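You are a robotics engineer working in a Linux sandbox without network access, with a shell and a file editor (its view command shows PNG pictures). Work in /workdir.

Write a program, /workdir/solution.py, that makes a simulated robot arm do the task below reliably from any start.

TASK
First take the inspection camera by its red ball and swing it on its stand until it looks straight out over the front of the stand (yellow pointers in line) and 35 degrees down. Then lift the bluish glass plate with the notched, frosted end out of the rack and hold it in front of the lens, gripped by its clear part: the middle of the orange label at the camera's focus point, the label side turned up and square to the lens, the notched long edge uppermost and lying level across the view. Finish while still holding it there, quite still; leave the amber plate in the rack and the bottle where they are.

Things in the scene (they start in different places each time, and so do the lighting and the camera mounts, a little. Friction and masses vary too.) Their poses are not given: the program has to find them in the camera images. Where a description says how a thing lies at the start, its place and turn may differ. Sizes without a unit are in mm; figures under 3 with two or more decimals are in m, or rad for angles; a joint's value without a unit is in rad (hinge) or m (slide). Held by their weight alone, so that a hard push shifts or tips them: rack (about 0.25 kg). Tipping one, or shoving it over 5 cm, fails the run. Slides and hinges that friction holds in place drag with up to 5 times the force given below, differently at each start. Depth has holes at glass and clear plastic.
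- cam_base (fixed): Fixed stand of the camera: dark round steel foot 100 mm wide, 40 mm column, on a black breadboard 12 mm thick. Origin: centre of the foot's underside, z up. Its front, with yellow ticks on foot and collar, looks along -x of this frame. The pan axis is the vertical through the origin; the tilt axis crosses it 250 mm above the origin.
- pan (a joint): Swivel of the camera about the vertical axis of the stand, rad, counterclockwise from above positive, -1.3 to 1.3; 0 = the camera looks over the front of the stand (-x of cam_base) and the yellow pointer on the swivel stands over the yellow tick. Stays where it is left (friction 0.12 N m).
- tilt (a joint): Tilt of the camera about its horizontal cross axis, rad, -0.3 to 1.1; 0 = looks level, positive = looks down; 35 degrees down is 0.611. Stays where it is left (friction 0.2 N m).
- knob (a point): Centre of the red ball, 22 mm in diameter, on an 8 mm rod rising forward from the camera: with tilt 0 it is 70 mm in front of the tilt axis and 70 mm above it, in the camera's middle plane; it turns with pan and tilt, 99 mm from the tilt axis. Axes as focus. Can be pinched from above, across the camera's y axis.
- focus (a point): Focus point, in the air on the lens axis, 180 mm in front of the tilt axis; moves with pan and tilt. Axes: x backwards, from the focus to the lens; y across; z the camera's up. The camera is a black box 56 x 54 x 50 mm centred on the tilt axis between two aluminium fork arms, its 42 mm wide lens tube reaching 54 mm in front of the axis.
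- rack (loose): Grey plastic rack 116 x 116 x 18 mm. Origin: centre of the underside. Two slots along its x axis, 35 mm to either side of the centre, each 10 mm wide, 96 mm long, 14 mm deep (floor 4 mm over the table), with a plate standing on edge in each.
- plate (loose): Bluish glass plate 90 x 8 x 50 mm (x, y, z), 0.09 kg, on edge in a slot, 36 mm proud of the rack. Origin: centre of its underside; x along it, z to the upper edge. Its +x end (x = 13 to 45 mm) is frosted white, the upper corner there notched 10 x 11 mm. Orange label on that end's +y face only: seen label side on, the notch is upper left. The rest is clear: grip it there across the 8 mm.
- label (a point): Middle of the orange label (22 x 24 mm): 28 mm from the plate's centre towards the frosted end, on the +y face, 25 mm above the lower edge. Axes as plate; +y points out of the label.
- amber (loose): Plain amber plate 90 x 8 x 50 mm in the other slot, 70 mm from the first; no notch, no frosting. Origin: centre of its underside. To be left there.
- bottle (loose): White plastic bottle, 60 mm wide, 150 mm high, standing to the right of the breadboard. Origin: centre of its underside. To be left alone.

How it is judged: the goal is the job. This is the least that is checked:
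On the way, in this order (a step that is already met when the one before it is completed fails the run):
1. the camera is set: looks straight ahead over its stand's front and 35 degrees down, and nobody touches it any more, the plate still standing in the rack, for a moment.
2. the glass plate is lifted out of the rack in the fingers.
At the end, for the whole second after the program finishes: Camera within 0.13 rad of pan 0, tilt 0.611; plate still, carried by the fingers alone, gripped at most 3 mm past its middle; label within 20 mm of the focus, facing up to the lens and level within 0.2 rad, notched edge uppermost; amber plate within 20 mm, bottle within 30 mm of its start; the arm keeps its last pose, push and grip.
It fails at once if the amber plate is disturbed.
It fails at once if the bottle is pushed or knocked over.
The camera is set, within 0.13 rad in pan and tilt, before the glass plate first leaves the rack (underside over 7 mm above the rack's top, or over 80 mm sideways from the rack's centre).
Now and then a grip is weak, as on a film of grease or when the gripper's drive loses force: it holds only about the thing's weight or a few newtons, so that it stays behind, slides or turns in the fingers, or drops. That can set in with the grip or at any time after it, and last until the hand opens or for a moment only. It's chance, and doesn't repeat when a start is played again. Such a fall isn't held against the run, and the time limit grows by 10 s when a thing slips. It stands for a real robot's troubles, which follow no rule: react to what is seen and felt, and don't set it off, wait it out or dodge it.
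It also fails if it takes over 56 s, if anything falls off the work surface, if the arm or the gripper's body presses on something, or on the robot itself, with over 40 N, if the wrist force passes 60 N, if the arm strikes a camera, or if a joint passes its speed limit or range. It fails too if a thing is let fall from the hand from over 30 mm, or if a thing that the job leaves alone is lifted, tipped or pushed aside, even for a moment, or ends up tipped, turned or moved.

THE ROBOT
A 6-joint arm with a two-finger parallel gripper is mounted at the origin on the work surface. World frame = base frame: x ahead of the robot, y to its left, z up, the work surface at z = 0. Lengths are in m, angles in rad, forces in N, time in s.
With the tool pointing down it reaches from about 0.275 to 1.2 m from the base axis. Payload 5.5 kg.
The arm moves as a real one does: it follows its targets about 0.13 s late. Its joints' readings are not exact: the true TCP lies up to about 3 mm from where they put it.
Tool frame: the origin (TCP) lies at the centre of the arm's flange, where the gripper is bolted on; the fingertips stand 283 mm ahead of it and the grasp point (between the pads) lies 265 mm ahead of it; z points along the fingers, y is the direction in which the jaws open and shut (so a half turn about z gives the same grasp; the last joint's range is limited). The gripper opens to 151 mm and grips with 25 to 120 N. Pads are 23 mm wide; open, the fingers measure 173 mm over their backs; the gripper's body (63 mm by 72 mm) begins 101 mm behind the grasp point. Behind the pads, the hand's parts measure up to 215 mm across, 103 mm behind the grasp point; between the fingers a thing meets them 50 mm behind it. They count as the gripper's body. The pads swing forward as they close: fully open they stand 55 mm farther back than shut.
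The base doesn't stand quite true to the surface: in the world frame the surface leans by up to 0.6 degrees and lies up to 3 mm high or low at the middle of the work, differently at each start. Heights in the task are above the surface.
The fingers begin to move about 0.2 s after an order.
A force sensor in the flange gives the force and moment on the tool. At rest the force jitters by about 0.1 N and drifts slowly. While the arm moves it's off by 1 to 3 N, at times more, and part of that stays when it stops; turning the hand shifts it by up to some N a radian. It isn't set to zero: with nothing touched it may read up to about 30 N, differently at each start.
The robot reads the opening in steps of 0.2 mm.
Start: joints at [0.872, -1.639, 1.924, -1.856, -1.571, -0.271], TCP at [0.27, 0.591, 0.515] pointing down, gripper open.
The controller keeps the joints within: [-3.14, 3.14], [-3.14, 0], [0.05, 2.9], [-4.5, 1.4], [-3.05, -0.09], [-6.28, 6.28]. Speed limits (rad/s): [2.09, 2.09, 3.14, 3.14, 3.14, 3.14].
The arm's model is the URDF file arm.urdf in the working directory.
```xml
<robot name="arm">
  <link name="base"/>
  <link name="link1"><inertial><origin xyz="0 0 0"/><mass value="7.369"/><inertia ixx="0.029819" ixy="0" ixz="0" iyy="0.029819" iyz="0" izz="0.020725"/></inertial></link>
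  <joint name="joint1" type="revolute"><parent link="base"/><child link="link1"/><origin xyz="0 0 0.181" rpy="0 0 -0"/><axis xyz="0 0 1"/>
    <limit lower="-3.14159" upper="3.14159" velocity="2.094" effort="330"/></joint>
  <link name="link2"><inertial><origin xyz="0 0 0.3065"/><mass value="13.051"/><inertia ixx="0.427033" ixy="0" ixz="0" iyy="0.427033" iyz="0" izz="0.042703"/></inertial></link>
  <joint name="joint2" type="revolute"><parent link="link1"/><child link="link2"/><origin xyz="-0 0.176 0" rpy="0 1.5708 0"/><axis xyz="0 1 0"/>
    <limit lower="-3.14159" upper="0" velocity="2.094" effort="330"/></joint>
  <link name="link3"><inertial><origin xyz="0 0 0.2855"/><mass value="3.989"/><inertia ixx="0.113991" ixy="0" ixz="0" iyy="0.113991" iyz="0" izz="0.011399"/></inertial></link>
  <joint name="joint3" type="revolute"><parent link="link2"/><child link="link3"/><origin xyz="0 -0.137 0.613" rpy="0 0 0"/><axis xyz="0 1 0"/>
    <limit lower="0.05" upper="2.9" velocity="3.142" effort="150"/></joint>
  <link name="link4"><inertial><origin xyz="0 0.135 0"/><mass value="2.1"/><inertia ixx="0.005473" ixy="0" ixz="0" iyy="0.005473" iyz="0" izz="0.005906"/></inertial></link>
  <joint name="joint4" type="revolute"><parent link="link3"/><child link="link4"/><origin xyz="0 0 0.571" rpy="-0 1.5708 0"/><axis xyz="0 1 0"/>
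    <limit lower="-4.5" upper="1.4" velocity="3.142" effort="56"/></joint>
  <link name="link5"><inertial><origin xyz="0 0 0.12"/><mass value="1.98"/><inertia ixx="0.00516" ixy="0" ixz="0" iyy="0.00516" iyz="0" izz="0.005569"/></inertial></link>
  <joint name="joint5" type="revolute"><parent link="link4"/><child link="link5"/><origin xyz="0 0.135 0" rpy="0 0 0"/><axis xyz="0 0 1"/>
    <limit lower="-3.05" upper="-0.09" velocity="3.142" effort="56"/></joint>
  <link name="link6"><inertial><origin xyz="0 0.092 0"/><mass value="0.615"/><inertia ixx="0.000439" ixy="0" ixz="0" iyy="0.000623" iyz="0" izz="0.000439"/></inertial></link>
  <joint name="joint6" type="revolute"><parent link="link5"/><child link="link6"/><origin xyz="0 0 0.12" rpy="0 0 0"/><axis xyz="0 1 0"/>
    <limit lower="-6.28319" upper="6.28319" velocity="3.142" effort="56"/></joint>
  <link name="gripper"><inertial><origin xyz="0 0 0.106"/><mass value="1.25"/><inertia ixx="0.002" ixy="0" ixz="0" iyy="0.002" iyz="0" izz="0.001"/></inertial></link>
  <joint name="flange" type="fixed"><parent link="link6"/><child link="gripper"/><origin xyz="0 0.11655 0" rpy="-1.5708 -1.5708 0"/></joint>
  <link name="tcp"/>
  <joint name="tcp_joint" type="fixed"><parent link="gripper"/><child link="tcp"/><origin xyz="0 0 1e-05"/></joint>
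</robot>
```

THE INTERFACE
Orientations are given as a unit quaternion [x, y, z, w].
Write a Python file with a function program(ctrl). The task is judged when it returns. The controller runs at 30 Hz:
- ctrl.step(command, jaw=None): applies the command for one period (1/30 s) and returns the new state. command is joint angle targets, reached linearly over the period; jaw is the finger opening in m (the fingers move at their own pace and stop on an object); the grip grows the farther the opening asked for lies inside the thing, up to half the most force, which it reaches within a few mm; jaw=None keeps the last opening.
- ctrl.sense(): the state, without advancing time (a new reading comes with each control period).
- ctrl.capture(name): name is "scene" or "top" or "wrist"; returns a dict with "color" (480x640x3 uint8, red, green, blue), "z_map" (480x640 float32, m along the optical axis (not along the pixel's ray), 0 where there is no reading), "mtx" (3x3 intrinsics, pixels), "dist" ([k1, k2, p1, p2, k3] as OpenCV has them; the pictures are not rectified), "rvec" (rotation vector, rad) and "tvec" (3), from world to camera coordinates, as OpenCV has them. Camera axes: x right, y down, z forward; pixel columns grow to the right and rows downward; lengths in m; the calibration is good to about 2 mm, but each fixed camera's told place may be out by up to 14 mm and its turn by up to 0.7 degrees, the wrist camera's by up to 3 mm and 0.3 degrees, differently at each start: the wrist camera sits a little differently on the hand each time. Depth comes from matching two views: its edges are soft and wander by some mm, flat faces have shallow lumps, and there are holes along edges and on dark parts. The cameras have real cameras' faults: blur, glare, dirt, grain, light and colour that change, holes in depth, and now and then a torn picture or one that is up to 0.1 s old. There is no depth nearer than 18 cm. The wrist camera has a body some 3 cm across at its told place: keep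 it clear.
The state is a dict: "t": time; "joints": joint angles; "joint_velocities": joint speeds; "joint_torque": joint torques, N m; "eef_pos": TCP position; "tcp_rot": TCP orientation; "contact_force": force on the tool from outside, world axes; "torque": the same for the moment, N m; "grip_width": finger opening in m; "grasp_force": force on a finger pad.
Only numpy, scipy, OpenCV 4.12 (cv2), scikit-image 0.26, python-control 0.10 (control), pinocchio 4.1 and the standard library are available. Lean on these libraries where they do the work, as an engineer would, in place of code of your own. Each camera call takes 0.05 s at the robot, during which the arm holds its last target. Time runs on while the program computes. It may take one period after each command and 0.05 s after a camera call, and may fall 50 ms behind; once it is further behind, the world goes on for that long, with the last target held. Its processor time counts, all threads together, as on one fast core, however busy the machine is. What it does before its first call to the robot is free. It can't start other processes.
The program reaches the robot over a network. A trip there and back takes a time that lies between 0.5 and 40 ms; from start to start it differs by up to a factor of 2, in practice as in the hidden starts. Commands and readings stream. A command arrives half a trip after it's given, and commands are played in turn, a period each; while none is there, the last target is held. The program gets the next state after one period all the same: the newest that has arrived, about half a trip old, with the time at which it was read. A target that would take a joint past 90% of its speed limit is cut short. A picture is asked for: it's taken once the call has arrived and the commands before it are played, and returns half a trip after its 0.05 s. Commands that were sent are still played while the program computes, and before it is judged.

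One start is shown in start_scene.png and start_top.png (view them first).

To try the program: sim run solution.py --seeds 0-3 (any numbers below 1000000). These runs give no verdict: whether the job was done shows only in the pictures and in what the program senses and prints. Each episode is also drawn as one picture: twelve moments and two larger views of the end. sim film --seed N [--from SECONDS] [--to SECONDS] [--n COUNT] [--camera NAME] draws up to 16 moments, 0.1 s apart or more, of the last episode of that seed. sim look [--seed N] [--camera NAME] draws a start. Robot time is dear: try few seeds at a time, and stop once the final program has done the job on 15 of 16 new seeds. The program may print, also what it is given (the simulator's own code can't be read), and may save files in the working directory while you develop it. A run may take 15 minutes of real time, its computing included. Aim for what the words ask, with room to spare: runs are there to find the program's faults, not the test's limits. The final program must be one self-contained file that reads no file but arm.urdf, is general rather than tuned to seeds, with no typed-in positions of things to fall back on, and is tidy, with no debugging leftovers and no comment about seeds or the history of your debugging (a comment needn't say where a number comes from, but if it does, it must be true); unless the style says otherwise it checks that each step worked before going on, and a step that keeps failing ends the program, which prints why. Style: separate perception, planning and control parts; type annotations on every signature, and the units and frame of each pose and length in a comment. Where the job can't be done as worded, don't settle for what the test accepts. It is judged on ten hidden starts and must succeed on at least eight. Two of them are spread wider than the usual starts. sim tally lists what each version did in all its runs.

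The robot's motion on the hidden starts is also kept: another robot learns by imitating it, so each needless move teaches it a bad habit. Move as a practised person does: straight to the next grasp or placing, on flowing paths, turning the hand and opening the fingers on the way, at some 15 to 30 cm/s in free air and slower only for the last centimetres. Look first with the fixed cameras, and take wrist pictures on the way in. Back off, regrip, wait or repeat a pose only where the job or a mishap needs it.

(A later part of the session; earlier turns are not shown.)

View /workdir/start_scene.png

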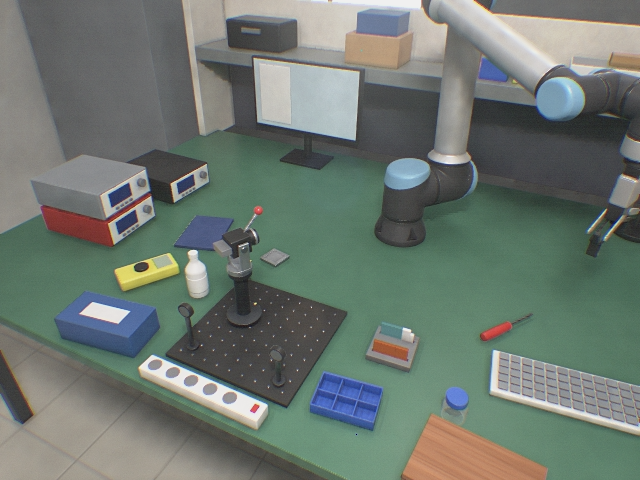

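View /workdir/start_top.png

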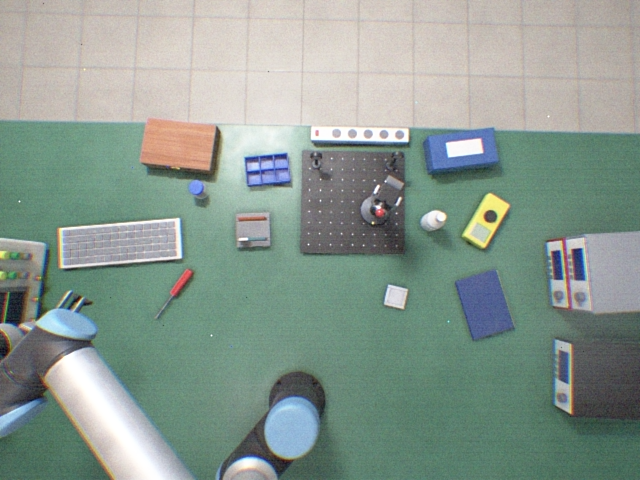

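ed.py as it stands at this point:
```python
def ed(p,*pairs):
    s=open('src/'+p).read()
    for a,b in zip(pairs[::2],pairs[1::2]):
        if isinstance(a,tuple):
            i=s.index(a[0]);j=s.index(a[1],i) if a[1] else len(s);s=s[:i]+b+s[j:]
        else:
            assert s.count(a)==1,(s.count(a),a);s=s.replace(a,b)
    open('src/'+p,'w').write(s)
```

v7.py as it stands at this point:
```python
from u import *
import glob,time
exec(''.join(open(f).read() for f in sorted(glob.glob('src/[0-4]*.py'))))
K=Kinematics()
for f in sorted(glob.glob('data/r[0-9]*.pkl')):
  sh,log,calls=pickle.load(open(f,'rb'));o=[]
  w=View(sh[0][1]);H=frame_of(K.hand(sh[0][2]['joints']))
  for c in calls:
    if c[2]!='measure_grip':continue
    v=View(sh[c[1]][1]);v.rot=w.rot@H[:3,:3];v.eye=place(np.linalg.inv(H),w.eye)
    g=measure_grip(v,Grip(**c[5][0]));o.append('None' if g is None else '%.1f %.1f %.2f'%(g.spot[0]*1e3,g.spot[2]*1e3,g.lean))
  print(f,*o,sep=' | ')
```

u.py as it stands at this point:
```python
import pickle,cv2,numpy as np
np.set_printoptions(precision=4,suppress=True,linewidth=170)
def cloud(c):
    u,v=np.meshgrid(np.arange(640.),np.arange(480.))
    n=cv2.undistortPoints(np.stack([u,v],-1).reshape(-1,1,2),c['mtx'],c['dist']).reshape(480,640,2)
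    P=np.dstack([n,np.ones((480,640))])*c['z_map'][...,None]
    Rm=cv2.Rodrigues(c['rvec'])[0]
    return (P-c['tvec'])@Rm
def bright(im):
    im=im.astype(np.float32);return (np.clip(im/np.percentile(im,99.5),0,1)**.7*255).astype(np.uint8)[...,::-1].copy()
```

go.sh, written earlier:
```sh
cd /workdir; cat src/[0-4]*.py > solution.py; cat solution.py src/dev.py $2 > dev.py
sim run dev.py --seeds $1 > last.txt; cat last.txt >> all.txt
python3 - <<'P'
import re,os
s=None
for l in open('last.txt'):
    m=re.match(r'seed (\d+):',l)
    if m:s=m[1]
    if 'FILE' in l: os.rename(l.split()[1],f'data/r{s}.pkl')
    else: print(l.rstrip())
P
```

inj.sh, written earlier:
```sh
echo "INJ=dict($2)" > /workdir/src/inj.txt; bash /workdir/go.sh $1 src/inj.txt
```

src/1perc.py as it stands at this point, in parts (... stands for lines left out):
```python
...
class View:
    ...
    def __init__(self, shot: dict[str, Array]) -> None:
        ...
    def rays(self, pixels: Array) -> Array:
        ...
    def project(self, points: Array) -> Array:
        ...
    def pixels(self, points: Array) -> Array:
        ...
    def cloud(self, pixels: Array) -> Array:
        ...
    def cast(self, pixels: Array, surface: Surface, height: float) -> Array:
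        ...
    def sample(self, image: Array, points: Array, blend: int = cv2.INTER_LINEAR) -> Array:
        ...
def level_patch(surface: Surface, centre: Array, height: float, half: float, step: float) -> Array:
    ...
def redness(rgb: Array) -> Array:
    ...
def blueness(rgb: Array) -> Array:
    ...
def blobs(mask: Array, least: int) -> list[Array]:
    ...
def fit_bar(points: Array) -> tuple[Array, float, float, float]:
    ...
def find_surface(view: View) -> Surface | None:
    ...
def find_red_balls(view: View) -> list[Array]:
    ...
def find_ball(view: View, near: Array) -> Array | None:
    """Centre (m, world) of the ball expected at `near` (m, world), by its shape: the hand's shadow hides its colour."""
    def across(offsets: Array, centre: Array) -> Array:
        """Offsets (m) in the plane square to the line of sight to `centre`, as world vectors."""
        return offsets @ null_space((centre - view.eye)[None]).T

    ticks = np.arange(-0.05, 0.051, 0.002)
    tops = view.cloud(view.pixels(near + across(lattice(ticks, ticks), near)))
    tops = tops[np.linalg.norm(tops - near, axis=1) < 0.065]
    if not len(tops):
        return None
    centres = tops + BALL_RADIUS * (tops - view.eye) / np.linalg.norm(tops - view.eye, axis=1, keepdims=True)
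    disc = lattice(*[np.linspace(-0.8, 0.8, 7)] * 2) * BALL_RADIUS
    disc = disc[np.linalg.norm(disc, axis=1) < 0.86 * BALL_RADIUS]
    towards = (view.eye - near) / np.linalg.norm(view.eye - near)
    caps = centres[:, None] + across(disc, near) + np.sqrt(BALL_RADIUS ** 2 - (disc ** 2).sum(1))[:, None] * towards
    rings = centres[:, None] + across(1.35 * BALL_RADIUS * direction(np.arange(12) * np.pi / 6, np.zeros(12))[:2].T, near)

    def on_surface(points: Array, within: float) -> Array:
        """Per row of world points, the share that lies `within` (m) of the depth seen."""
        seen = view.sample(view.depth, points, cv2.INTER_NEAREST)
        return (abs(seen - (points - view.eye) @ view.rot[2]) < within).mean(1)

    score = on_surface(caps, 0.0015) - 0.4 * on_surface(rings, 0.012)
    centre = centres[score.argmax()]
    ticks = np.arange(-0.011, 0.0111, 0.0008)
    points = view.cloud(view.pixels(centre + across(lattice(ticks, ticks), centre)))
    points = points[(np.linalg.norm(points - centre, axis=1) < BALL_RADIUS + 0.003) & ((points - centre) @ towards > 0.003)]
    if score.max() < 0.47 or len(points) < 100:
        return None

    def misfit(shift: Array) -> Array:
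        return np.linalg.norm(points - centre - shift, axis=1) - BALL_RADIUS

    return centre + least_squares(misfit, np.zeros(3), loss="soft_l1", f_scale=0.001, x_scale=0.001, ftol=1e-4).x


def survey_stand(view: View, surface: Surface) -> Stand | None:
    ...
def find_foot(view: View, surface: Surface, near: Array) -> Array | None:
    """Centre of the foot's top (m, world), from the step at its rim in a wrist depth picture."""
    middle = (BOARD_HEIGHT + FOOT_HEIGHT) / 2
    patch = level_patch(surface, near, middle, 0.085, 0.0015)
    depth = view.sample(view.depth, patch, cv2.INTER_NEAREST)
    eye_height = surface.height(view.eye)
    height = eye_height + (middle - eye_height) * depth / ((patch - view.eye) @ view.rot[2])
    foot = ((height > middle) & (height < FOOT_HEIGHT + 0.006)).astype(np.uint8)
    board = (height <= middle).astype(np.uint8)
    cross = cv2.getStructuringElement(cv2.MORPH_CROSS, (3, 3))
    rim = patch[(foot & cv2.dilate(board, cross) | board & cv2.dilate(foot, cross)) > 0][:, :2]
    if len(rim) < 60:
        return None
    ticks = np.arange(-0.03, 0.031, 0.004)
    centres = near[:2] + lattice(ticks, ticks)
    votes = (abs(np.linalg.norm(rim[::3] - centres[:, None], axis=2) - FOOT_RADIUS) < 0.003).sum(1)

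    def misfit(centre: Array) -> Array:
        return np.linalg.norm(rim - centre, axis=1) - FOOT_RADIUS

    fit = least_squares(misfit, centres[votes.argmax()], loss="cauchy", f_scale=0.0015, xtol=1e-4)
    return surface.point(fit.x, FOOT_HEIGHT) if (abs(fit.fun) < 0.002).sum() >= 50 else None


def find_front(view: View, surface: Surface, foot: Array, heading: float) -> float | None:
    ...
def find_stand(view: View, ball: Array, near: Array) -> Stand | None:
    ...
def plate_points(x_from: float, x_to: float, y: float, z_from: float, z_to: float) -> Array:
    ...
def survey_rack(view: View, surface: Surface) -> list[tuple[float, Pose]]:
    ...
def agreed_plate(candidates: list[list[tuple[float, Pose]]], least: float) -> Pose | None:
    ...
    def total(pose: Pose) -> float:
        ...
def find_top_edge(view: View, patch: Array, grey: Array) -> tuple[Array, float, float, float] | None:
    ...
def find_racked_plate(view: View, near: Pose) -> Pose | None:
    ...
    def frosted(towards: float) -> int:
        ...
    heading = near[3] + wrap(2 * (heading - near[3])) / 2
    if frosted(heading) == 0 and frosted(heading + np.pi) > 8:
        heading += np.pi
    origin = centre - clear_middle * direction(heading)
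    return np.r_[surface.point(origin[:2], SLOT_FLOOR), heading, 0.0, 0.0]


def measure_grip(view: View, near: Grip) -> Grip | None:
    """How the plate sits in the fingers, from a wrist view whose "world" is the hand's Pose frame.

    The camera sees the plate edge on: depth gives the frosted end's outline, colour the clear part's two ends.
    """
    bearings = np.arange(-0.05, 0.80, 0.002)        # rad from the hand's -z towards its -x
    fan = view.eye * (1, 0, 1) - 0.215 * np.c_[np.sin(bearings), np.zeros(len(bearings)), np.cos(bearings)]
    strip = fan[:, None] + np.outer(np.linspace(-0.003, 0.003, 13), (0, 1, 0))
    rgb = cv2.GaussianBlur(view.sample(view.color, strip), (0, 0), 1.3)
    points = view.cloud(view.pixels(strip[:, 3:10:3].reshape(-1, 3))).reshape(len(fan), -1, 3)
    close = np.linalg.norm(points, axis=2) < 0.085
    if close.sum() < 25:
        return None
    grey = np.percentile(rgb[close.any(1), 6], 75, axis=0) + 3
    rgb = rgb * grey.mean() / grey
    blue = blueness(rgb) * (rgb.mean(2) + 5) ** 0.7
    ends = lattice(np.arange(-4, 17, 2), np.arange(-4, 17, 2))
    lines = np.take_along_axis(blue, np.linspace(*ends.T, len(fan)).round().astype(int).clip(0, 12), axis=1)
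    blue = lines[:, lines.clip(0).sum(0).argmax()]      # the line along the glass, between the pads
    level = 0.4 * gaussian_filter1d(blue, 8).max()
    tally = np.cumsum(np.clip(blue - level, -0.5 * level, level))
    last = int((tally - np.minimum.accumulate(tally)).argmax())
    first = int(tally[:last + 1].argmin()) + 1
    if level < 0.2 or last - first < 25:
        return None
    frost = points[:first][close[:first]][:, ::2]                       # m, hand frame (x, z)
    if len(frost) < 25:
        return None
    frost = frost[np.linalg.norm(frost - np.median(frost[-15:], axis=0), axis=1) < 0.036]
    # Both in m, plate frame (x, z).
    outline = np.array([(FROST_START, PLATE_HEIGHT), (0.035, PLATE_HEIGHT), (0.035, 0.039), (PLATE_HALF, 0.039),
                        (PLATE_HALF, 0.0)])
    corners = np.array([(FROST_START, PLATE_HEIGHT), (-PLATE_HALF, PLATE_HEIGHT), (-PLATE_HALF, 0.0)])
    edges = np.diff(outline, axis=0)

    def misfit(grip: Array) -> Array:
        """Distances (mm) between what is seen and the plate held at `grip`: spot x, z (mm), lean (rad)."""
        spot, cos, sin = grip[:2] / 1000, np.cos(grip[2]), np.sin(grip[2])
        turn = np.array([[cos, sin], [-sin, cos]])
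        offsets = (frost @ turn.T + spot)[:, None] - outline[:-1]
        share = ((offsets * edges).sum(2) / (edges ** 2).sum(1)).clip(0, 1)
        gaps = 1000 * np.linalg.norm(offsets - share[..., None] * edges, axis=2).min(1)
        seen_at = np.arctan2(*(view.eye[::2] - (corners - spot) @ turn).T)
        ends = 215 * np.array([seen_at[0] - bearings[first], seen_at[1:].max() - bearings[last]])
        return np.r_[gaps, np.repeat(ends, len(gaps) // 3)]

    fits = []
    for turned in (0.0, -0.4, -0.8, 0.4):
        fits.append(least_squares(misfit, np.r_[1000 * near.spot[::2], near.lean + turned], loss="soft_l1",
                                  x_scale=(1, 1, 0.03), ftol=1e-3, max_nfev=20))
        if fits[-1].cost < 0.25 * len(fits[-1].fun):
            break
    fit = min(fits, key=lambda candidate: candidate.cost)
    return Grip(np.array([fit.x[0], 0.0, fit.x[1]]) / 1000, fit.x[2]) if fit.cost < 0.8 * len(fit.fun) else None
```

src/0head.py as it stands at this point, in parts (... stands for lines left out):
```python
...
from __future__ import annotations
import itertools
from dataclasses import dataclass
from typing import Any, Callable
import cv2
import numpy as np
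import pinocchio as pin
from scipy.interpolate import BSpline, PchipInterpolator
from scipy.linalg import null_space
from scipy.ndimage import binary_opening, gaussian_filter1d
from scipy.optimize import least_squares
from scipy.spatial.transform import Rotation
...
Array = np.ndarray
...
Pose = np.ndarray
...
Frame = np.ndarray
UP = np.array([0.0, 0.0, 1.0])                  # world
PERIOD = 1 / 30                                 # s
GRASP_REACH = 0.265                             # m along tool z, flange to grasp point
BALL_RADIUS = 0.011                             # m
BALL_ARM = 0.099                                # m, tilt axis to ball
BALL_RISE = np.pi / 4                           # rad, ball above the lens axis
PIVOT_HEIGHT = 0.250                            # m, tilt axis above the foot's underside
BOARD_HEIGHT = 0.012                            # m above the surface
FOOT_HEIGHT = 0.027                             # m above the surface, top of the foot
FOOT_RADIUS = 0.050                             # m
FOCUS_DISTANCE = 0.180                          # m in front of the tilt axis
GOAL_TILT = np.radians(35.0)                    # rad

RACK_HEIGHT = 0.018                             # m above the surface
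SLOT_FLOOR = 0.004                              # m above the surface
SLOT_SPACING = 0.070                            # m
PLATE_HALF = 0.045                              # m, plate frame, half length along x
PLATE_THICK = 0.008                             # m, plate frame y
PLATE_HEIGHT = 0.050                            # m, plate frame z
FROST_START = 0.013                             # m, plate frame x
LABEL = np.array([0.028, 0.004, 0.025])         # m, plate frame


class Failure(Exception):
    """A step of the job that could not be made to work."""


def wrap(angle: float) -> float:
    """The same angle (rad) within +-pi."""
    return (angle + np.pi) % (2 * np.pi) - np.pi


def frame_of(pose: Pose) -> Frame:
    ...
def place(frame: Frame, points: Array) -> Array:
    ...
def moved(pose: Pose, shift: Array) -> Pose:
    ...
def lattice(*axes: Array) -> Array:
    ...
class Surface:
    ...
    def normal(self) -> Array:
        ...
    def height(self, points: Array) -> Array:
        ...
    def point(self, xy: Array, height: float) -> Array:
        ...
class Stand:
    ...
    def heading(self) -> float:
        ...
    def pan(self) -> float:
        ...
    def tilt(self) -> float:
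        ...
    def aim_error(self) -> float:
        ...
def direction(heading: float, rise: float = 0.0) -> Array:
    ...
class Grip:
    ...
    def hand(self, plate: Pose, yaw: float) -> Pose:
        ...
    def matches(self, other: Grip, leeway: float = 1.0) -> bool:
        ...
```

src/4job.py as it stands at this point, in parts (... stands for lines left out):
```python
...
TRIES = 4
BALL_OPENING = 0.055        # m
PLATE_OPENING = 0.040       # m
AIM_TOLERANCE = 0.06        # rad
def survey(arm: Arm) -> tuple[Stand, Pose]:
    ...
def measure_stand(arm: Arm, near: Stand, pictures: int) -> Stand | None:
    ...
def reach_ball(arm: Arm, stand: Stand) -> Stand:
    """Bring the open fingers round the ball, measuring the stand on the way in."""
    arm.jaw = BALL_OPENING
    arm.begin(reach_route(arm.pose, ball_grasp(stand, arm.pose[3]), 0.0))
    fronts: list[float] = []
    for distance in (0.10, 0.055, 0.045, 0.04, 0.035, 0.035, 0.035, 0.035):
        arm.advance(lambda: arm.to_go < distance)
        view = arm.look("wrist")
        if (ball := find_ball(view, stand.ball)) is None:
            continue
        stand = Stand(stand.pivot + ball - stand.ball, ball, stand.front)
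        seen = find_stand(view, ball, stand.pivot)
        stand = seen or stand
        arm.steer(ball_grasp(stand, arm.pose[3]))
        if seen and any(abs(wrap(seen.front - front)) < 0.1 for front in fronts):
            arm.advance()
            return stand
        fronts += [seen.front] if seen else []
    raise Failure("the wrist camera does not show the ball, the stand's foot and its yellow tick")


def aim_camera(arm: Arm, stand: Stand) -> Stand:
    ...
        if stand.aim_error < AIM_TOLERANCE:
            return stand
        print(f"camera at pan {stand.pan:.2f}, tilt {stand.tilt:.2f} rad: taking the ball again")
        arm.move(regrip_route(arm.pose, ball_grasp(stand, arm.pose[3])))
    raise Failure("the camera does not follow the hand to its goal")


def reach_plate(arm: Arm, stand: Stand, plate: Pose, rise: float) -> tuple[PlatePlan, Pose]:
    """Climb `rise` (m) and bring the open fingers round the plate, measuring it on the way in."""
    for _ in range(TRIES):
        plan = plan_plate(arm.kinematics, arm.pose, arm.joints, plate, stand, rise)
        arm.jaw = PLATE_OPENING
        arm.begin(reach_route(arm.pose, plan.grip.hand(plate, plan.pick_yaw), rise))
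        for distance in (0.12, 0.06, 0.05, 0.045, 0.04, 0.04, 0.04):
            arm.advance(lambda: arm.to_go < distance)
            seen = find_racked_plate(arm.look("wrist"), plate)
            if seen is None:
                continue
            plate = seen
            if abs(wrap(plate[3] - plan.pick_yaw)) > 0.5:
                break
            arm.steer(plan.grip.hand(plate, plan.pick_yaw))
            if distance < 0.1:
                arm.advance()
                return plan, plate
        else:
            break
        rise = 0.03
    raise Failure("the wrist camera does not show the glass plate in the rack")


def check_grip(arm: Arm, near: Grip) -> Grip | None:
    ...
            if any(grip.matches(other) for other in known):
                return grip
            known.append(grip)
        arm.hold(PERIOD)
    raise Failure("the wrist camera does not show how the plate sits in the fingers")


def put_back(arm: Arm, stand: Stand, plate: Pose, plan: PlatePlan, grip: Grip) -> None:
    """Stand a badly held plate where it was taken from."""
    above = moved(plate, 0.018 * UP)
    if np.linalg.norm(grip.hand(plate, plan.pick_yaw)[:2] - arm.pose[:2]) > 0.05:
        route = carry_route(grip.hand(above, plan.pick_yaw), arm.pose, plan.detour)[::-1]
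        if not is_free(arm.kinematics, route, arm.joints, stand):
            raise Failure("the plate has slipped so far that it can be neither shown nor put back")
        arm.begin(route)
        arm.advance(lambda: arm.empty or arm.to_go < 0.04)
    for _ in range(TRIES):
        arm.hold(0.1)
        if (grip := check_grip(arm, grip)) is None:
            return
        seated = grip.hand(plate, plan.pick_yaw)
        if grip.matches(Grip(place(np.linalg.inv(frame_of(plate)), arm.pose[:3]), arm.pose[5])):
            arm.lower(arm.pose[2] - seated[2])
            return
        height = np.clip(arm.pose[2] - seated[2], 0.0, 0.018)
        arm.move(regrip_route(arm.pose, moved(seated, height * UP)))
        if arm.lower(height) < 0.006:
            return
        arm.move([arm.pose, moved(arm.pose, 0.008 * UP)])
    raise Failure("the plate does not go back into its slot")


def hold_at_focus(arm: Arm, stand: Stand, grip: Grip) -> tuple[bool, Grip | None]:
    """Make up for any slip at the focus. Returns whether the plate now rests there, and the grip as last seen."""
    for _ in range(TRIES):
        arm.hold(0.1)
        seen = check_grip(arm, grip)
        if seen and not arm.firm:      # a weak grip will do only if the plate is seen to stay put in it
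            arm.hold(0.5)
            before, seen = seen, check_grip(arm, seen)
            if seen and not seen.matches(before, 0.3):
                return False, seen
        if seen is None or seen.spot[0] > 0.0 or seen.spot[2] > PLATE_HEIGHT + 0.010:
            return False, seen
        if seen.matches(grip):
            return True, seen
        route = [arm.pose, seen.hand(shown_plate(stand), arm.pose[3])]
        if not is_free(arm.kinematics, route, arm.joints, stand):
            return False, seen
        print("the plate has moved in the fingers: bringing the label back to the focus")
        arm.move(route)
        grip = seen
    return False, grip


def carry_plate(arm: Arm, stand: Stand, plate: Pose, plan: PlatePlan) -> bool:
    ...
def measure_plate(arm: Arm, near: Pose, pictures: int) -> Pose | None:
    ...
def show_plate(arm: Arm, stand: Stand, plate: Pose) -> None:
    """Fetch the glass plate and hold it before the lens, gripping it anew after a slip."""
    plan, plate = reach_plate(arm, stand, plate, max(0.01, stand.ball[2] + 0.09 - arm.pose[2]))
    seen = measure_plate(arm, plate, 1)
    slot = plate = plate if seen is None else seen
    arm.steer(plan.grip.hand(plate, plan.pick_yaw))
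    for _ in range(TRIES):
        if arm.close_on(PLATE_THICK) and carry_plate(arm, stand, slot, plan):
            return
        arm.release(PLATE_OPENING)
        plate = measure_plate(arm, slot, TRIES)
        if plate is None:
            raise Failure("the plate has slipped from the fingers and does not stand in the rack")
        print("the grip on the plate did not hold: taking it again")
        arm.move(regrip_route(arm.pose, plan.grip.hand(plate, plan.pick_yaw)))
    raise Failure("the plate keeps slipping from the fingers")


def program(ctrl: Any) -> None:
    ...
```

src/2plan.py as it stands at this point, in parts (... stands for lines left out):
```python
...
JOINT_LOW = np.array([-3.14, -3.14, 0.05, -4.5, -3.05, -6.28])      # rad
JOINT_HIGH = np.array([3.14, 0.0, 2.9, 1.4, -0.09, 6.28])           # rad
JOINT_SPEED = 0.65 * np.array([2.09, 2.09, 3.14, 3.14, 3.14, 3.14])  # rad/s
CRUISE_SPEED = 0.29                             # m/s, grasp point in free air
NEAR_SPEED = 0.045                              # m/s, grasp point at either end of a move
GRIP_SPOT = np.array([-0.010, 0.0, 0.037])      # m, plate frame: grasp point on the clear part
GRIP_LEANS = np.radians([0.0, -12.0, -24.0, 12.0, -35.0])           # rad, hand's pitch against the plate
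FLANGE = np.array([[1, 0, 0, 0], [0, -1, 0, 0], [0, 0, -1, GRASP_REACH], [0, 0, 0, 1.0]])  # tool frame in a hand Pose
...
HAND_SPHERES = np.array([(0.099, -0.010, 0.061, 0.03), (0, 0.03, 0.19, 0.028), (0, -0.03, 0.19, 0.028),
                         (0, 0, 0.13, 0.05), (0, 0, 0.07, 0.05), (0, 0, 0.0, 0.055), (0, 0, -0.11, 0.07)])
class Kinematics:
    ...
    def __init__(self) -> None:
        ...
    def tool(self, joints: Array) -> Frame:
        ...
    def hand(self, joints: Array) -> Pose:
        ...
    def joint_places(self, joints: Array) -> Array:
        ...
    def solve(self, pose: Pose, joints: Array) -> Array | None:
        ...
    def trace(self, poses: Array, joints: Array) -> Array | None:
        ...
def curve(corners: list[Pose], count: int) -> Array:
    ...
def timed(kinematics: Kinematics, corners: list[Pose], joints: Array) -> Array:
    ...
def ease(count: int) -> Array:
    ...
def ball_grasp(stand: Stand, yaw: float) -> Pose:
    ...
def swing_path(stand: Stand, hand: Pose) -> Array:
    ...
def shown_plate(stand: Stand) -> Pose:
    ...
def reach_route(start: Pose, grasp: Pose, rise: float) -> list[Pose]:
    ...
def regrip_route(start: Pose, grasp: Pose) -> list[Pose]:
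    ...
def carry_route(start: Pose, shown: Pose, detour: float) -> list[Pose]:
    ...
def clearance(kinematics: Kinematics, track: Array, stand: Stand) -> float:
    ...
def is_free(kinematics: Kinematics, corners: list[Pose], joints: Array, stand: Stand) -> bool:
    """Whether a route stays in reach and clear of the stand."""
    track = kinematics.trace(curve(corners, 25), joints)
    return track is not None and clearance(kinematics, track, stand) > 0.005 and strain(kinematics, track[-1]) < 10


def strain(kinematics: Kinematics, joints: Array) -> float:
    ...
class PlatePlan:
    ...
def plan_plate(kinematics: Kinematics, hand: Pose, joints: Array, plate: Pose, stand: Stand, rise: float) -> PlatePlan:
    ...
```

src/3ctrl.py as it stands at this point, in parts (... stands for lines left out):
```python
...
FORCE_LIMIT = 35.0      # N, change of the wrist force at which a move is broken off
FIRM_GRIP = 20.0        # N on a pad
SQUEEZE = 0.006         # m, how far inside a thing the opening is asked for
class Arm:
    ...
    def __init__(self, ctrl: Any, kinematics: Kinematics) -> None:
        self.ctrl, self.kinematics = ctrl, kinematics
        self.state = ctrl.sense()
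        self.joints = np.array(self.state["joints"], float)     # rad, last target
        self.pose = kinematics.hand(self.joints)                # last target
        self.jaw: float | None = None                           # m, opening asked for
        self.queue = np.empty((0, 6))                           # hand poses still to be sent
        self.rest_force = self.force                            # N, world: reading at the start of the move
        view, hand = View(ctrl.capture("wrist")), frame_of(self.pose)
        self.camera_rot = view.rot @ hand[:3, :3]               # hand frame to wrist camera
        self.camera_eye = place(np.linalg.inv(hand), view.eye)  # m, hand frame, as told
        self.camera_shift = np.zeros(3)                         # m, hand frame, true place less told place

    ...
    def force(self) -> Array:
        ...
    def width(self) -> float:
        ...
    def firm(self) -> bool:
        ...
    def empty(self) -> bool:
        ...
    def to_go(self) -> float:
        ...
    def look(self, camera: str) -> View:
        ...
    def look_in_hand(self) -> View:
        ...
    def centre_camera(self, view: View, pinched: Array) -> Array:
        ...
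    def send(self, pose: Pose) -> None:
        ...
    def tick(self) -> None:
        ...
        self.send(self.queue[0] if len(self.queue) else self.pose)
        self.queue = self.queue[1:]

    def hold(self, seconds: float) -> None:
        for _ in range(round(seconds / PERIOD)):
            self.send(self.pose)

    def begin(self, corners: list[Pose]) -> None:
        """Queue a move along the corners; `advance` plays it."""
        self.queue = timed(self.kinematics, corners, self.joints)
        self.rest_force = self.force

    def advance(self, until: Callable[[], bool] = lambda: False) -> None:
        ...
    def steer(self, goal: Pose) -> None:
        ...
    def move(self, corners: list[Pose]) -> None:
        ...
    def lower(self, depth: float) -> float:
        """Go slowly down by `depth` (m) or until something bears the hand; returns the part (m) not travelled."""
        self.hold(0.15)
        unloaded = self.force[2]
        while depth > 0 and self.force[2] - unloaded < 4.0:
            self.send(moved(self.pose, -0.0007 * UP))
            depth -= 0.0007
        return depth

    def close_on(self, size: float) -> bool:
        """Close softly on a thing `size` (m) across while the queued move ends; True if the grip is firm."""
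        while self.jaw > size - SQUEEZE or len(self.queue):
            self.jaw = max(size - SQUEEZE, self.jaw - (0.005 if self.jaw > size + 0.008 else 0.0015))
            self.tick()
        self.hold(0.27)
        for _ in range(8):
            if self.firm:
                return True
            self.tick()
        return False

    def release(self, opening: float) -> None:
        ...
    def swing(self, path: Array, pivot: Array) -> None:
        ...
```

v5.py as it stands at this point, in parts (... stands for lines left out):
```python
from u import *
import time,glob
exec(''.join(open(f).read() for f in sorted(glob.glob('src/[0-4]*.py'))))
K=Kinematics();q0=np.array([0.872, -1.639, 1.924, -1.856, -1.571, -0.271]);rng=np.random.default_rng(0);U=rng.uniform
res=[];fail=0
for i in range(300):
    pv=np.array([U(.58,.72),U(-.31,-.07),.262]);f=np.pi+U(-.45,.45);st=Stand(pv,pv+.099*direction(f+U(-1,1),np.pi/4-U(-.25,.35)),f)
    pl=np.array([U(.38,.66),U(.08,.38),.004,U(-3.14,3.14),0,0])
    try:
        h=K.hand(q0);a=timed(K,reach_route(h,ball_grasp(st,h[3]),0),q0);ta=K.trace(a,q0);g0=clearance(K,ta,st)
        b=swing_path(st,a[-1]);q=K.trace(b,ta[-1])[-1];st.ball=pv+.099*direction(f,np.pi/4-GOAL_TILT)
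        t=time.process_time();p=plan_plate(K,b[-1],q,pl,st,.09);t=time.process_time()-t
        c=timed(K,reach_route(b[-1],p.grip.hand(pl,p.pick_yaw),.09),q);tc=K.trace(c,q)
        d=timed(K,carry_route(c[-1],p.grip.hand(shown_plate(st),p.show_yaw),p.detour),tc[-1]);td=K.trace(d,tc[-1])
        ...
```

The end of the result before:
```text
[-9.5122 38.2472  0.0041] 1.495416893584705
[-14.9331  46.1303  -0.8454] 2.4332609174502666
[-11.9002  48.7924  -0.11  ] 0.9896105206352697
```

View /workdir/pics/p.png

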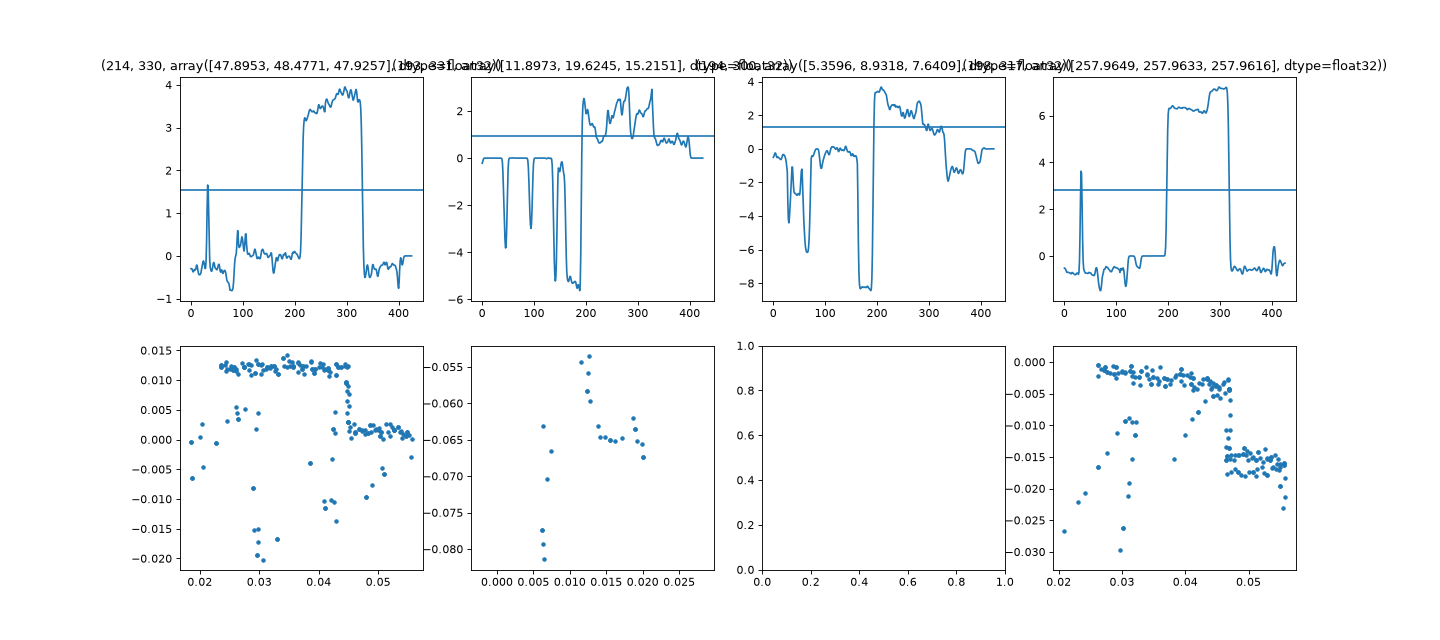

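```bash
cd /workdir; python3 - <<'E'
from ed import ed
ed('1perc.py',('def measure_grip',None),'''def trace_held_plate(view: View) -> tuple[Array, Array] | None:
    """What the wrist camera sees of the held plate, edge on. The view's "world" is the hand's Pose frame.

    Returns points on the frosted end (m, hand frame x and z) and the bearings of the clear part's two ends
    (rad from the hand's -z towards its -x).
    """
    bearings = np.arange(-0.05, 0.80, 0.002)
    fan = view.eye * (1, 0, 1) - HELD_RANGE * np.c_[np.sin(bearings), np.zeros(len(bearings)), np.cos(bearings)]
    strip = fan[:, None] + np.outer(np.linspace(-0.004, 0.004, 17), (0, 1, 0))
    depth = view.sample(view.depth, strip, cv2.INTER_NEAREST)
    rows, columns = np.arange(len(fan)), np.argsort(np.where(depth > 0, depth, np.inf), axis=1)[:, 3]
    points = view.cloud(view.pixels(strip[rows, columns]))[:, ::2]
    close = np.linalg.norm(points, axis=1) < 0.09
    if close.sum() < 12:
        return None
    rgb = cv2.GaussianBlur(view.sample(view.color, strip), (0, 0), 1.3)
    grey = np.percentile(rgb[rows, columns][close], 90, axis=0) + 3
    rgb = rgb * grey.mean() / grey
    blue = blueness(rgb) * (rgb.mean(2) + 5) ** 0.7
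    ends = lattice(np.arange(-4, 21, 2), np.arange(-4, 21, 2))
    lines = np.take_along_axis(blue, np.linspace(*ends.T, len(fan)).round().astype(int).clip(0, 16), axis=1)
    blue = lines[:, lines.clip(0).sum(0).argmax()]      # the line along the glass, between the pads
    level = 0.33 * gaussian_filter1d(blue, 8).max()
    tally = np.cumsum(np.clip(blue - level, -0.5 * level, level))
    last = int((tally - np.minimum.accumulate(tally)).argmax())
    first = int(tally[:last + 1].argmin()) + 1
    frost = points[:first][close[:first]]
    if level < 0.2 or last - first < 25 or len(frost) < 12:
        return None
    return frost[np.linalg.norm(frost - np.median(frost[-7:], axis=0), axis=1) < 0.036], bearings[[first, last]]


def measure_grip(view: View, near: Grip) -> Grip | None:
    """How the plate sits in the fingers: its outline fitted to what trace_held_plate finds."""
    if (traced := trace_held_plate(view)) is None:
        return None
    frost, bearings = traced
    edges = np.diff(FROST_OUTLINE, axis=0)

    def misfit(grip: Array) -> Array:
        """Distances (mm) between what is seen and the plate held at `grip`: spot x, z (mm, plate frame), lean (rad)."""
        spot, cos, sin = grip[:2] / 1000, np.cos(grip[2]), np.sin(grip[2])
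        turn = np.array([[cos, sin], [-sin, cos]])
        offsets = (frost @ turn.T + spot)[:, None] - FROST_OUTLINE[:-1]
        share = ((offsets * edges).sum(2) / (edges ** 2).sum(1)).clip(0, 1)
        gaps = np.linalg.norm(offsets - share[..., None] * edges, axis=2).min(1)
        seen_at = np.arctan2(*(view.eye[::2] - (CLEAR_CORNERS - spot) @ turn).T)
        ends = HELD_RANGE * ((seen_at[0], seen_at[1:].max()) - bearings)
        return 1000 * np.r_[gaps, np.repeat(ends, len(gaps) // 3 + 1)]

    for turned in (0.0, -0.4, -0.8, 0.4):
        fit = least_squares(misfit, np.r_[1000 * near.spot[::2], near.lean + turned], loss="soft_l1",
                            x_scale=(1, 1, 0.03), ftol=1e-3, max_nfev=25)
        if np.percentile(fit.fun[:len(frost)], 70) < 1.2 and abs(fit.fun[len(frost):]).max() < 1.0:
            return Grip(np.array([fit.x[0], 0.0, fit.x[1]]) / 1000, float(fit.x[2]))
    return None


''')
ed('0head.py','''# m, plate frame


class Fail''','''# m, plate frame
HELD_RANGE = 0.215                              # m, wrist camera to a held plate, roughly
# The frosted end's outline and the clear part's visible corners (m, plate frame x and z).
FROST_OUTLINE = np.array([(FROST_START, PLATE_HEIGHT), (0.035, PLATE_HEIGHT), (0.035, 0.039),
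                          (PLATE_HALF, 0.039), (PLATE_HALF, 0.0)])
CLEAR_CORNERS = np.array([(FROST_START, PLATE_HEIGHT), (-PLATE_HALF, PLATE_HEIGHT), (-PLATE_HALF, 0.0)])


class Fail''')
ed('4job.py','PLATE_HEIGHT + 0.010','PLATE_HEIGHT + 0.012')
E
python3 v7.py
cat > src/inj2.txt <<'E'
INJ=dict(at=.002,t0=1.8,dur=.1,jaw=.0081)
_h=hold_at_focus;_n=[]
def hold_at_focus(arm,stand,grip):
    if _n: return _h(arm,stand,grip)
    _n.append(1);arm.hold(.1);return False,check_grip(arm,grip)
E
bash go.sh 1,8 src/inj2.txt;  bash inj.sh 4 "at=.002,t0=.85,dur=.1,jaw=.0081"
```

```text
data/r0.pkl | -10.1 37.9 0.01 | -10.0 38.2 0.01 | -10.2 37.9 0.01
data/r1.pkl | -10.0 37.7 0.00 | -35.4 68.2 -0.99 | None | -35.4 68.2 -0.99 | -35.9 67.0 -1.04 | -36.0 67.1 -1.04 | -36.0 66.8 -1.04 | -35.7 66.9 -1.03 | -35.5 68.6 -1.01 | -36.0 67.0 -1.04 | -35.7 68.1 -1.02 | -36.1 67.0 -1.04
data/r10.pkl | -9.9 38.1 0.01 | -10.0 38.2 0.01
data/r107.pkl | -9.2 37.7 0.01 | -9.1 37.3 0.00
data/r11.pkl | -9.8 38.2 0.02 | -10.1 37.9 0.01
data/r110.pkl | -9.8 37.3 -0.01 | -9.9 37.7 0.00
data/r112.pkl | -10.1 37.8 0.01 | -10.1 37.9 0.02
data/r118.pkl | -9.2 37.4 -0.01 | -8.9 37.6 -0.01
data/r12.pkl | -8.7 46.4 0.00 | -9.3 56.1 0.00 | -9.3 58.3 -0.01 | -9.3 58.4 -0.01 | -9.4 37.0 -0.01 | -9.3 37.1 -0.01
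data/r120.pkl | -10.0 38.6 0.03 | -9.8 38.1 0.02
data/r127.pkl | -9.8 38.2 0.03 | -10.1 37.9 0.02
data/r13.pkl | -11.7 39.8 -0.18 | -12.0 39.3 -0.20
data/r2.pkl | -10.9 40.3 -0.17 | -10.5 40.7 -0.16 | -10.7 39.8 -0.19
data/r3.pkl | -11.6 39.3 -0.19 | -12.2 51.4 -0.24 | -12.2 51.5 -0.24 | -12.2 51.5 -0.24
data/r4.pkl | -9.4 37.6 0.01 | -9.4 37.6 0.01
data/r5.pkl | -9.7 37.8 0.01 | -9.6 37.4 0.00
data/r6.pkl | -10.4 37.3 -0.00 | -10.3 36.8 -0.01
data/r7.pkl | -10.0 37.6 0.01 | -10.5 37.6 0.01
data/r8.pkl | -9.9 37.7 0.00 | -12.5 47.9 -0.12 | -12.5 47.8 -0.12 | -12.6 47.8 -0.12
data/r9.pkl | -10.6 37.9 0.02 | -14.1 59.1 -0.13 | -14.2 58.8 -0.14 | -14.1 59.0 -0.14
seed 1: ran (26.39 s, 0.06 s of it while the program computed)
  peaks (forces smoothed over 0.04 s; joint_speed as a share of its limit): {'wrist_N': 17.33, 'joint_speed': 0.59}
  printed:
    the grip on the plate did not hold: taking it again
    done: the label is held at the focus
    5.66 #5 find_stand (0.008) pivot [ 0.6677 -0.1724  0.2618] ball [ 0.5922 -0.1759  0.3258] front 3.128 pan 0.061 tilt 0.083 R 0.0990
    7.33 #6 find_stand (0.004) pivot [ 0.6675 -0.1719  0.262 ] ball [ 0.5698 -0.1725  0.2805] front -3.140 pan 0.004 tilt 0.598 R 0.0995
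    7.33 #6 plan_plate (0.012) PlatePlan(grip=Grip(spot=([-0.01 ,  0.   ,  0.037]), lean=(0.0)), pick_yaw=(1.1745169280676884), show_yaw=(-1.5651812494602264), detour=0.02)
    9.79 #7 find_racked_plate (0.004) [0.4685 0.2122 0.0045 1.1377 0.     0.    ]
    10.18 #8 find_racked_plate (0.004) [0.4686 0.2083 0.0044 1.1321 0.     0.    ]
    11.14 #9 find_racked_plate (0.002) [0.4686 0.2083 0.0046 1.1396 0.     0.    ]
    12.40 #10 measure_grip (0.003) Grip(spot=([-0.0099,  0.    ,  0.0376]), lean=0.004358992883164372)
    15.07 #11 measure_grip (0.008) Grip(spot=([-0.0129,  0.    ,  0.0532]), lean=-0.16197238652249263)
    15.20 #12 measure_grip (0.004) Grip(spot=([-0.0129,  0.    ,  0.0532]), lean=-0.16233175315587992)
    17.66 #13 measure_grip (0.002) Grip(spot=([-0.0125,  0.    ,  0.0541]), lean=-0.14208977138644258)
    20.05 #14 find_racked_plate (0.002) [0.468  0.2073 0.0044 1.1429 0.     0.    ]
    22.04 #15 measure_grip (0.004) Grip(spot=([-0.0106,  0.    ,  0.0375]), lean=0.0059677797294246365)
    24.71 #16 measure_grip (0.005) Grip(spot=([-0.0109,  0.    ,  0.0371]), lean=-0.003151750439075035)
    end t 24.71 [-1.0013 -2.1998  2.6215 -2.3394 -1.075   0.6502] 0.005152 59.93346691131592
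    weak 13.8 13.93 5
seed 8: ran (25.72 s, 0.18 s of it while the program computed)
  peaks (forces smoothed over 0.04 s; joint_speed as a share of its limit): {'wrist_N': 11.97, 'joint_speed': 0.44}
  printed:
    the grip on the plate did not hold: taking it again
    done: the label is held at the focus
    5.68 #5 find_stand (0.008) pivot [ 0.6753 -0.1672  0.2628] ball [ 0.5952 -0.1475  0.3176] front 2.881 pan 0.019 tilt 0.199 R 0.0991
    7.17 #6 find_stand (0.004) pivot [ 0.6752 -0.1676  0.263 ] ball [ 0.5804 -0.1433  0.2807] front 2.879 pan 0.012 tilt 0.607 R 0.0994
    7.17 #6 plan_plate (0.008) PlatePlan(grip=Grip(spot=([-0.01 ,  0.   ,  0.037]), lean=(0.0)), pick_yaw=(5.996441206278863), show_yaw=(4.4616847942757705), detour=0.02)
    9.93 #7 find_racked_plate (0.004) [0.6304 0.2444 0.0039 5.9462 0.     0.    ]
    10.31 #8 find_racked_plate (0.003) [0.6305 0.2444 0.0039 5.9462 0.     0.    ]
    11.26 #9 find_racked_plate (0.001) [0.6306 0.2443 0.004  5.9428 0.     0.    ]
    12.51 #10 measure_grip (0.005) Grip(spot=([-0.0099,  0.    ,  0.0376]), lean=0.004769177881001042)
    14.97 #11 measure_grip (0.006) Grip(spot=([-0.0125,  0.    ,  0.0478]), lean=-0.11788781170036948)
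    15.08 #12 measure_grip (0.004) Grip(spot=([-0.0125,  0.    ,  0.0478]), lean=-0.11699253503990137)
    17.20 #13 measure_grip (0.004) Grip(spot=([-0.0125,  0.    ,  0.0474]), lean=-0.12941097104839383)
    19.62 #14 find_racked_plate (0.003) [0.6303 0.2439 0.0039 5.9381 0.     0.    ]
    21.51 #15 measure_grip (0.004) Grip(spot=([-0.0102,  0.    ,  0.0379]), lean=0.013481392978207154)
    23.96 #16 measure_grip (0.006) Grip(spot=([-0.0105,  0.    ,  0.0377]), lean=0.008847773831613035)
    end t 23.96 [-0.6857 -2.1304  2.6491 -2.6505 -1.3279 -5.0776] 0.005152 60.03437340259552
    weak 13.9 14.0 4
seed 1 drawn, picture: /workdir/pics/film_80_1.png
seed 8 drawn, picture: /workdir/pics/film_80_8.png
2 run
seed 4: ran (18.42 s, 0.07 s of it while the program computed)
  peaks (forces smoothed over 0.04 s; joint_speed as a share of its limit): {'wrist_N': 16.08, 'joint_speed': 0.65}
  printed:
    the plate has moved in the fingers: bringing the label back to the focus
    done: the label is held at the focus
    5.64 #5 find_stand (0.008) pivot [ 0.6619 -0.1766  0.2608] ball [ 0.6182 -0.1261  0.3347] front 2.881 pan -0.596 tilt -0.051 R 0.0996
    7.81 #6 find_stand (0.008) pivot [ 0.6619 -0.1762  0.2612] ball [ 0.5679 -0.1517  0.2793] front 2.893 pan -0.008 tilt 0.601 R 0.0988
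    7.81 #6 plan_plate (0.012) PlatePlan(grip=Grip(spot=([-0.01 ,  0.   ,  0.037]), lean=(0.0)), pick_yaw=(1.4720109878238392), show_yaw=(4.456491306492033), detour=0.02)
    10.24 #7 find_racked_plate (0.004) [0.6266 0.248  0.0021 1.4928 0.     0.    ]
    10.63 #8 find_racked_plate (0.003) [0.6264 0.2483 0.0022 1.4937 0.     0.    ]
    11.62 #9 find_racked_plate (0.002) [0.6263 0.2488 0.0026 1.4921 0.     0.    ]
    12.88 #10 measure_grip (0.004) Grip(spot=([-0.0092,  0.    ,  0.0376]), lean=0.010928425914450646)
    15.72 #11 measure_grip (0.008) Grip(spot=([-0.0112,  0.    ,  0.0521]), lean=-0.020352053483413533)
    15.85 #12 measure_grip (0.003) Grip(spot=([-0.0111,  0.    ,  0.0526]), lean=-0.010017186858258519)
    16.74 #13 measure_grip (0.004) Grip(spot=([-0.0112,  0.    ,  0.0522]), lean=-0.020948548806940588)
    end t 16.74 [-0.7329 -2.2229  2.6505 -2.5497 -1.3171 -5.1142] 0.0038079999999999998 58.77501095412299
    weak 13.35 13.45 4
seed 4 drawn, picture: /workdir/pics/film_81_4.png
1 run
```

```bash
cd /workdir; python3 - <<'E'
from ed import ed
ed('1perc.py','middle, 0.085,','middle, 0.095,','np.arange(-0.03, 0.031, 0.004)','np.arange(-0.04, 0.041, 0.004)',
'''    rings = centres[:, None] + across(1.35 * BALL_RADIUS * direction(np.arange(12) * np.pi / 6, np.zeros(12))[:2].T, near)
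''','''    angles = np.arange(12) * np.pi / 6
    rings = centres[:, None] + across(1.35 * BALL_RADIUS * np.c_[np.cos(angles), np.sin(angles)], near)
''','on_surface(rings, 0.012)','on_surface(rings, 0.012)       # round, and standing free',
'''    points = points[(np.linalg.norm(points - centre, axis=1) < BALL_RADIUS + 0.003) & ((points - centre) @ towards > 0.003)]
''','''    points = points[np.linalg.norm(points - centre, axis=1) < BALL_RADIUS + 0.003]
    points = points[(points - centre) @ towards > 0.003]
''')
ed('2plan.py','track[-1]) < 10','track[-1]) < 6')
ed('3ctrl.py','''        self.queue = np.empty''','''        self.gripped_width = 0.0                                # m, opening when the last grip was made
        self.queue = np.empty''','''            if self.firm:
                return True''','''            if self.firm:
                self.gripped_width = self.width
                return True''',
'''    def begin(''','''    def settle(self) -> None:
        """Hold the last target until the joints have come to rest."""
        for _ in range(15):
            self.send(self.pose)
            if np.abs(self.state["joint_velocities"]).max() < 0.01:
                return

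    def begin(''','        self.hold(0.15)\n','        self.settle()\n')
ed('4job.py',
('def reach_plate','def put_back'),'''def reach_plate(arm: Arm, stand: Stand, plate: Pose) -> tuple[PlatePlan, Pose]:
    """Climb off the ball and bring the open fingers round the plate, measuring it on the way in."""
    arm.jaw = PLATE_OPENING
    rise = max(0.01, stand.ball[2] + 0.09 - arm.pose[2])        # m
    for _ in range(TRIES):
        plan = plan_plate(arm.kinematics, arm.pose, arm.joints, plate, stand, rise)
        arm.begin(reach_route(arm.pose, plan.grip.hand(plate, plan.pick_yaw), rise))
        found = turned = False
        for distance in (0.12, 0.06, 0.05, 0.045, 0.04, 0.04, 0.04):    # m short of the grasp
            arm.advance(lambda: arm.to_go < distance)
            if (seen := find_racked_plate(arm.look("wrist"), plate)) is None:
                continue
            plate, found, turned = seen, True, abs(wrap(seen[3] - plan.pick_yaw)) > 0.5
            if not turned:
                arm.steer(plan.grip.hand(plate, plan.pick_yaw))
            if turned or distance < 0.1:
                break
        if not found:
            break
        if not turned:
            arm.advance()
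            return plan, plate
        rise = 0.01
    raise Failure("the wrist camera does not show the glass plate in the rack")


def check_grip(arm: Arm, near: Grip) -> Grip | None:
    """The plate's place in the fingers, None if it is not there. A change from `near` must show in two pictures."""
    known = [near]
    for picture in range(8):
        if arm.empty:
            return None
        if grip := measure_grip(arm.look_in_hand(), known[-1]):
            if any(grip.matches(other) for other in known):
                return grip
            known.append(grip)
        if picture >= 2 and len(known) == 1 and arm.firm and abs(arm.width - arm.gripped_width) < 0.0005:
            print("the plate cannot be made out in the fingers; the grip feels unchanged")
            return near
        arm.hold(PERIOD)
    raise Failure("the wrist camera does not show how the plate sits in the fingers")


''',
'reach_plate(arm, stand, plate, max(0.01, stand.ball[2] + 0.09 - arm.pose[2]))','reach_plate(arm, stand, plate)',
'''        arm.hold(0.1)
        if (grip :=''','''        arm.settle()
        if (grip :=''',
'''    for _ in range(TRIES):
        arm.hold(0.1)
        seen = check''','''    for corrected in (False, True):
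        arm.settle()
        seen = check''',
'''        if not is_free(arm.kinematics, route, arm.joints, stand):
            return False''','''        if corrected or not is_free(arm.kinematics, route, arm.joints, stand):
            return False''','Make up for any slip','Make up for one slip',
'0.035, 0.035, 0.035, 0.035):','0.035, 0.035, 0.035, 0.035):     # m short of the grasp')
E
sed -e 's/U(.58,.72),U(-.31,-.07)/U(.54,.76),U(-.34,-.03)/; s/U(-.45,.45)/U(-.65,.4)/; s/f+U(-1,1)/f+U(-1.2,1.2)/; s/U(.38,.66),U(.08,.38)/U(.34,.7),U(.07,.42)/; s/range(300)/range(400)/' v5.py > v5w.py; python3 v5w.py
python3 - <<'E'
from u import *
sh,log,calls=pickle.load(open('data/r4.pkl','rb'))
print([(round(s['t'],2),round(s['grip_width']*1e3,1),round(s['grasp_force']),round(float(abs(q-log[k-1][0]).max()),5)) for k,(q,j,s) in enumerate(log) if 12.2<s['t']<12.7])
E
cat > src/inj3.txt <<'E'
_s=survey
def survey(arm):
    s,p=_s(arm);p[3]+=np.pi;return s,p
E
bash go.sh 102 src/inj3.txt
```

```text
[[  0.008   3.867   0.867   2.7     1.9   -35.      0.02    0.019   0.029   0.04    0.008   0.      0.302  -0.414   2.296]
 [  0.008   4.1     1.067   3.      2.233 -12.6     0.02    0.164   0.219   0.04    0.029   0.      0.373  -0.365   2.47 ]
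 [  0.008   4.367   1.433   3.392   2.633   0.      0.02    0.801   0.821   0.04    0.04    0.      0.469  -0.294   2.551]
 [  0.009   4.633   1.667   3.667   2.933   0.      0.02    1.612   1.548   0.04    0.04    0.      0.586  -0.243   2.597]
 [  0.011   4.833   2.      3.967   3.267   0.      0.02    2.401   2.42    0.04    0.04    0.      0.655  -0.194   2.651]
 [  0.032   5.1     2.333   4.368   3.7     0.      0.02    3.117   3.122   0.04    0.04    0.274   0.69   -0.136   2.71 ]
 [  0.071   5.3     2.5     5.167   4.167  12.      0.09    5.534   5.481   0.04    0.04    2.948   0.715  -0.022   2.728]]
[(12.22, 10.8, 0, 0.0), (12.25, 9.4, 0, 0.0), (12.28, 7.8, 4, 0.0), (12.32, 6.9, 27, 0.0), (12.35, 6.0, 48, 0.0), (12.38, 5.6, 60, 0.0), (12.42, 5.6, 61, 0.0), (12.45, 5.6, 61, 0.0), (12.48, 5.6, 61, 3e-05), (12.52, 5.6, 61, 0.00011), (12.55, 5.6, 61, 0.00028), (12.58, 5.6, 61, 0.0006), (12.62, 5.6, 60, 0.0011), (12.65, 5.6, 60, 0.0018), (12.68, 5.6, 60, 0.00265)]
seed 102: stopped at 19.30 s: the program stopped with an error, or used up its computing time (19.3 s, 0.23 s of it while the program computed)
  peaks (forces smoothed over 0.04 s; joint_speed as a share of its limit): {'wrist_N': 12.03, 'joint_speed': 0.58}
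  printed:
    Traceback (most recent call last):
      File "/workdir/dev.py", line 1182, in program
        pickle.dump((rec.shots,rec.log,rec.calls),open(f,'wb'))
        ~~~~~~~~~~~^^^^^^^^^^^^^^^^^^^^^^^^^^^^^^^^^^^^^^^^^^^^
    OSError: [Errno 27] File too large
    done: the label is held at the focus
    0.00 #2 agreed_plate (0.000) None
    0.00 #4 agreed_plate (0.000) None
    6.27 #9 find_stand (0.008) pivot [ 0.6905 -0.1827  0.2574] ball [ 0.6156 -0.1858  0.3222] front 2.839 pan 0.344 tilt 0.073 R 0.0991
    8.05 #10 find_stand (0.008) pivot [ 0.6906 -0.1833  0.2574] ball [ 0.5964 -0.1545  0.2754] front 2.836 pan 0.008 tilt 0.604 R 0.1002
    8.05 #10 plan_plate (0.012) PlatePlan(grip=Grip(spot=([-0.01 ,  0.   ,  0.037]), lean=(0.0)), pick_yaw=(1.5186112753858017), show_yaw=(4.415336850844646), detour=0.02)
    10.30 #11 find_racked_plate (0.000) None
    10.68 #12 find_racked_plate (0.004) None
    10.83 #13 find_racked_plate (0.003) None
    10.95 #14 find_racked_plate (0.003) None
    11.07 #15 find_racked_plate (0.003) None
    11.07 #16 find_racked_plate (0.004) None
    11.07 #17 find_racked_plate (0.003) [ 0.4547  0.1605  0.0006 10.9311  0.      0.    ]
    11.07 #17 plan_plate (0.012) PlatePlan(grip=Grip(spot=([-0.01 ,  0.   ,  0.037]), lean=(0.0)), pick_yaw=(4.6479128487796455), show_yaw=(4.415336850844647), detour=0.02)
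    11.07 #18 find_racked_plate (0.001) None
    11.07 #19 find_racked_plate (0.004) None
    11.07 #20 find_racked_plate (0.000) None
    11.07 #21 find_racked_plate (0.001) None
    14.35 #22 find_racked_plate (0.004) None
    14.35 #23 find_racked_plate (0.001) None
    14.35 #24 find_racked_plate (0.002) [ 0.4551  0.166   0.0007 10.9226  0.      0.    ]
    15.30 #25 find_racked_plate (0.003) [ 0.4549  0.1661  0.0007 10.9224  0.      0.    ]
    16.55 #26 measure_grip (0.027) None
    16.67 #27 measure_grip (0.006) Grip(spot=([-0.0117,  0.    ,  0.037 ]), lean=-0.011122508024633793)
    18.95 #28 measure_grip (0.005) Grip(spot=([-0.0118,  0.    ,  0.0375]), lean=0.00047630790786321953)
    end t 18.95 [-0.6362 -2.0415  2.6282 -2.7342 -1.3806 -4.995 ] 0.0056 59.648478627204895
seed 102 drawn, picture: /workdir/pics/film_82_102.png
1 run
```

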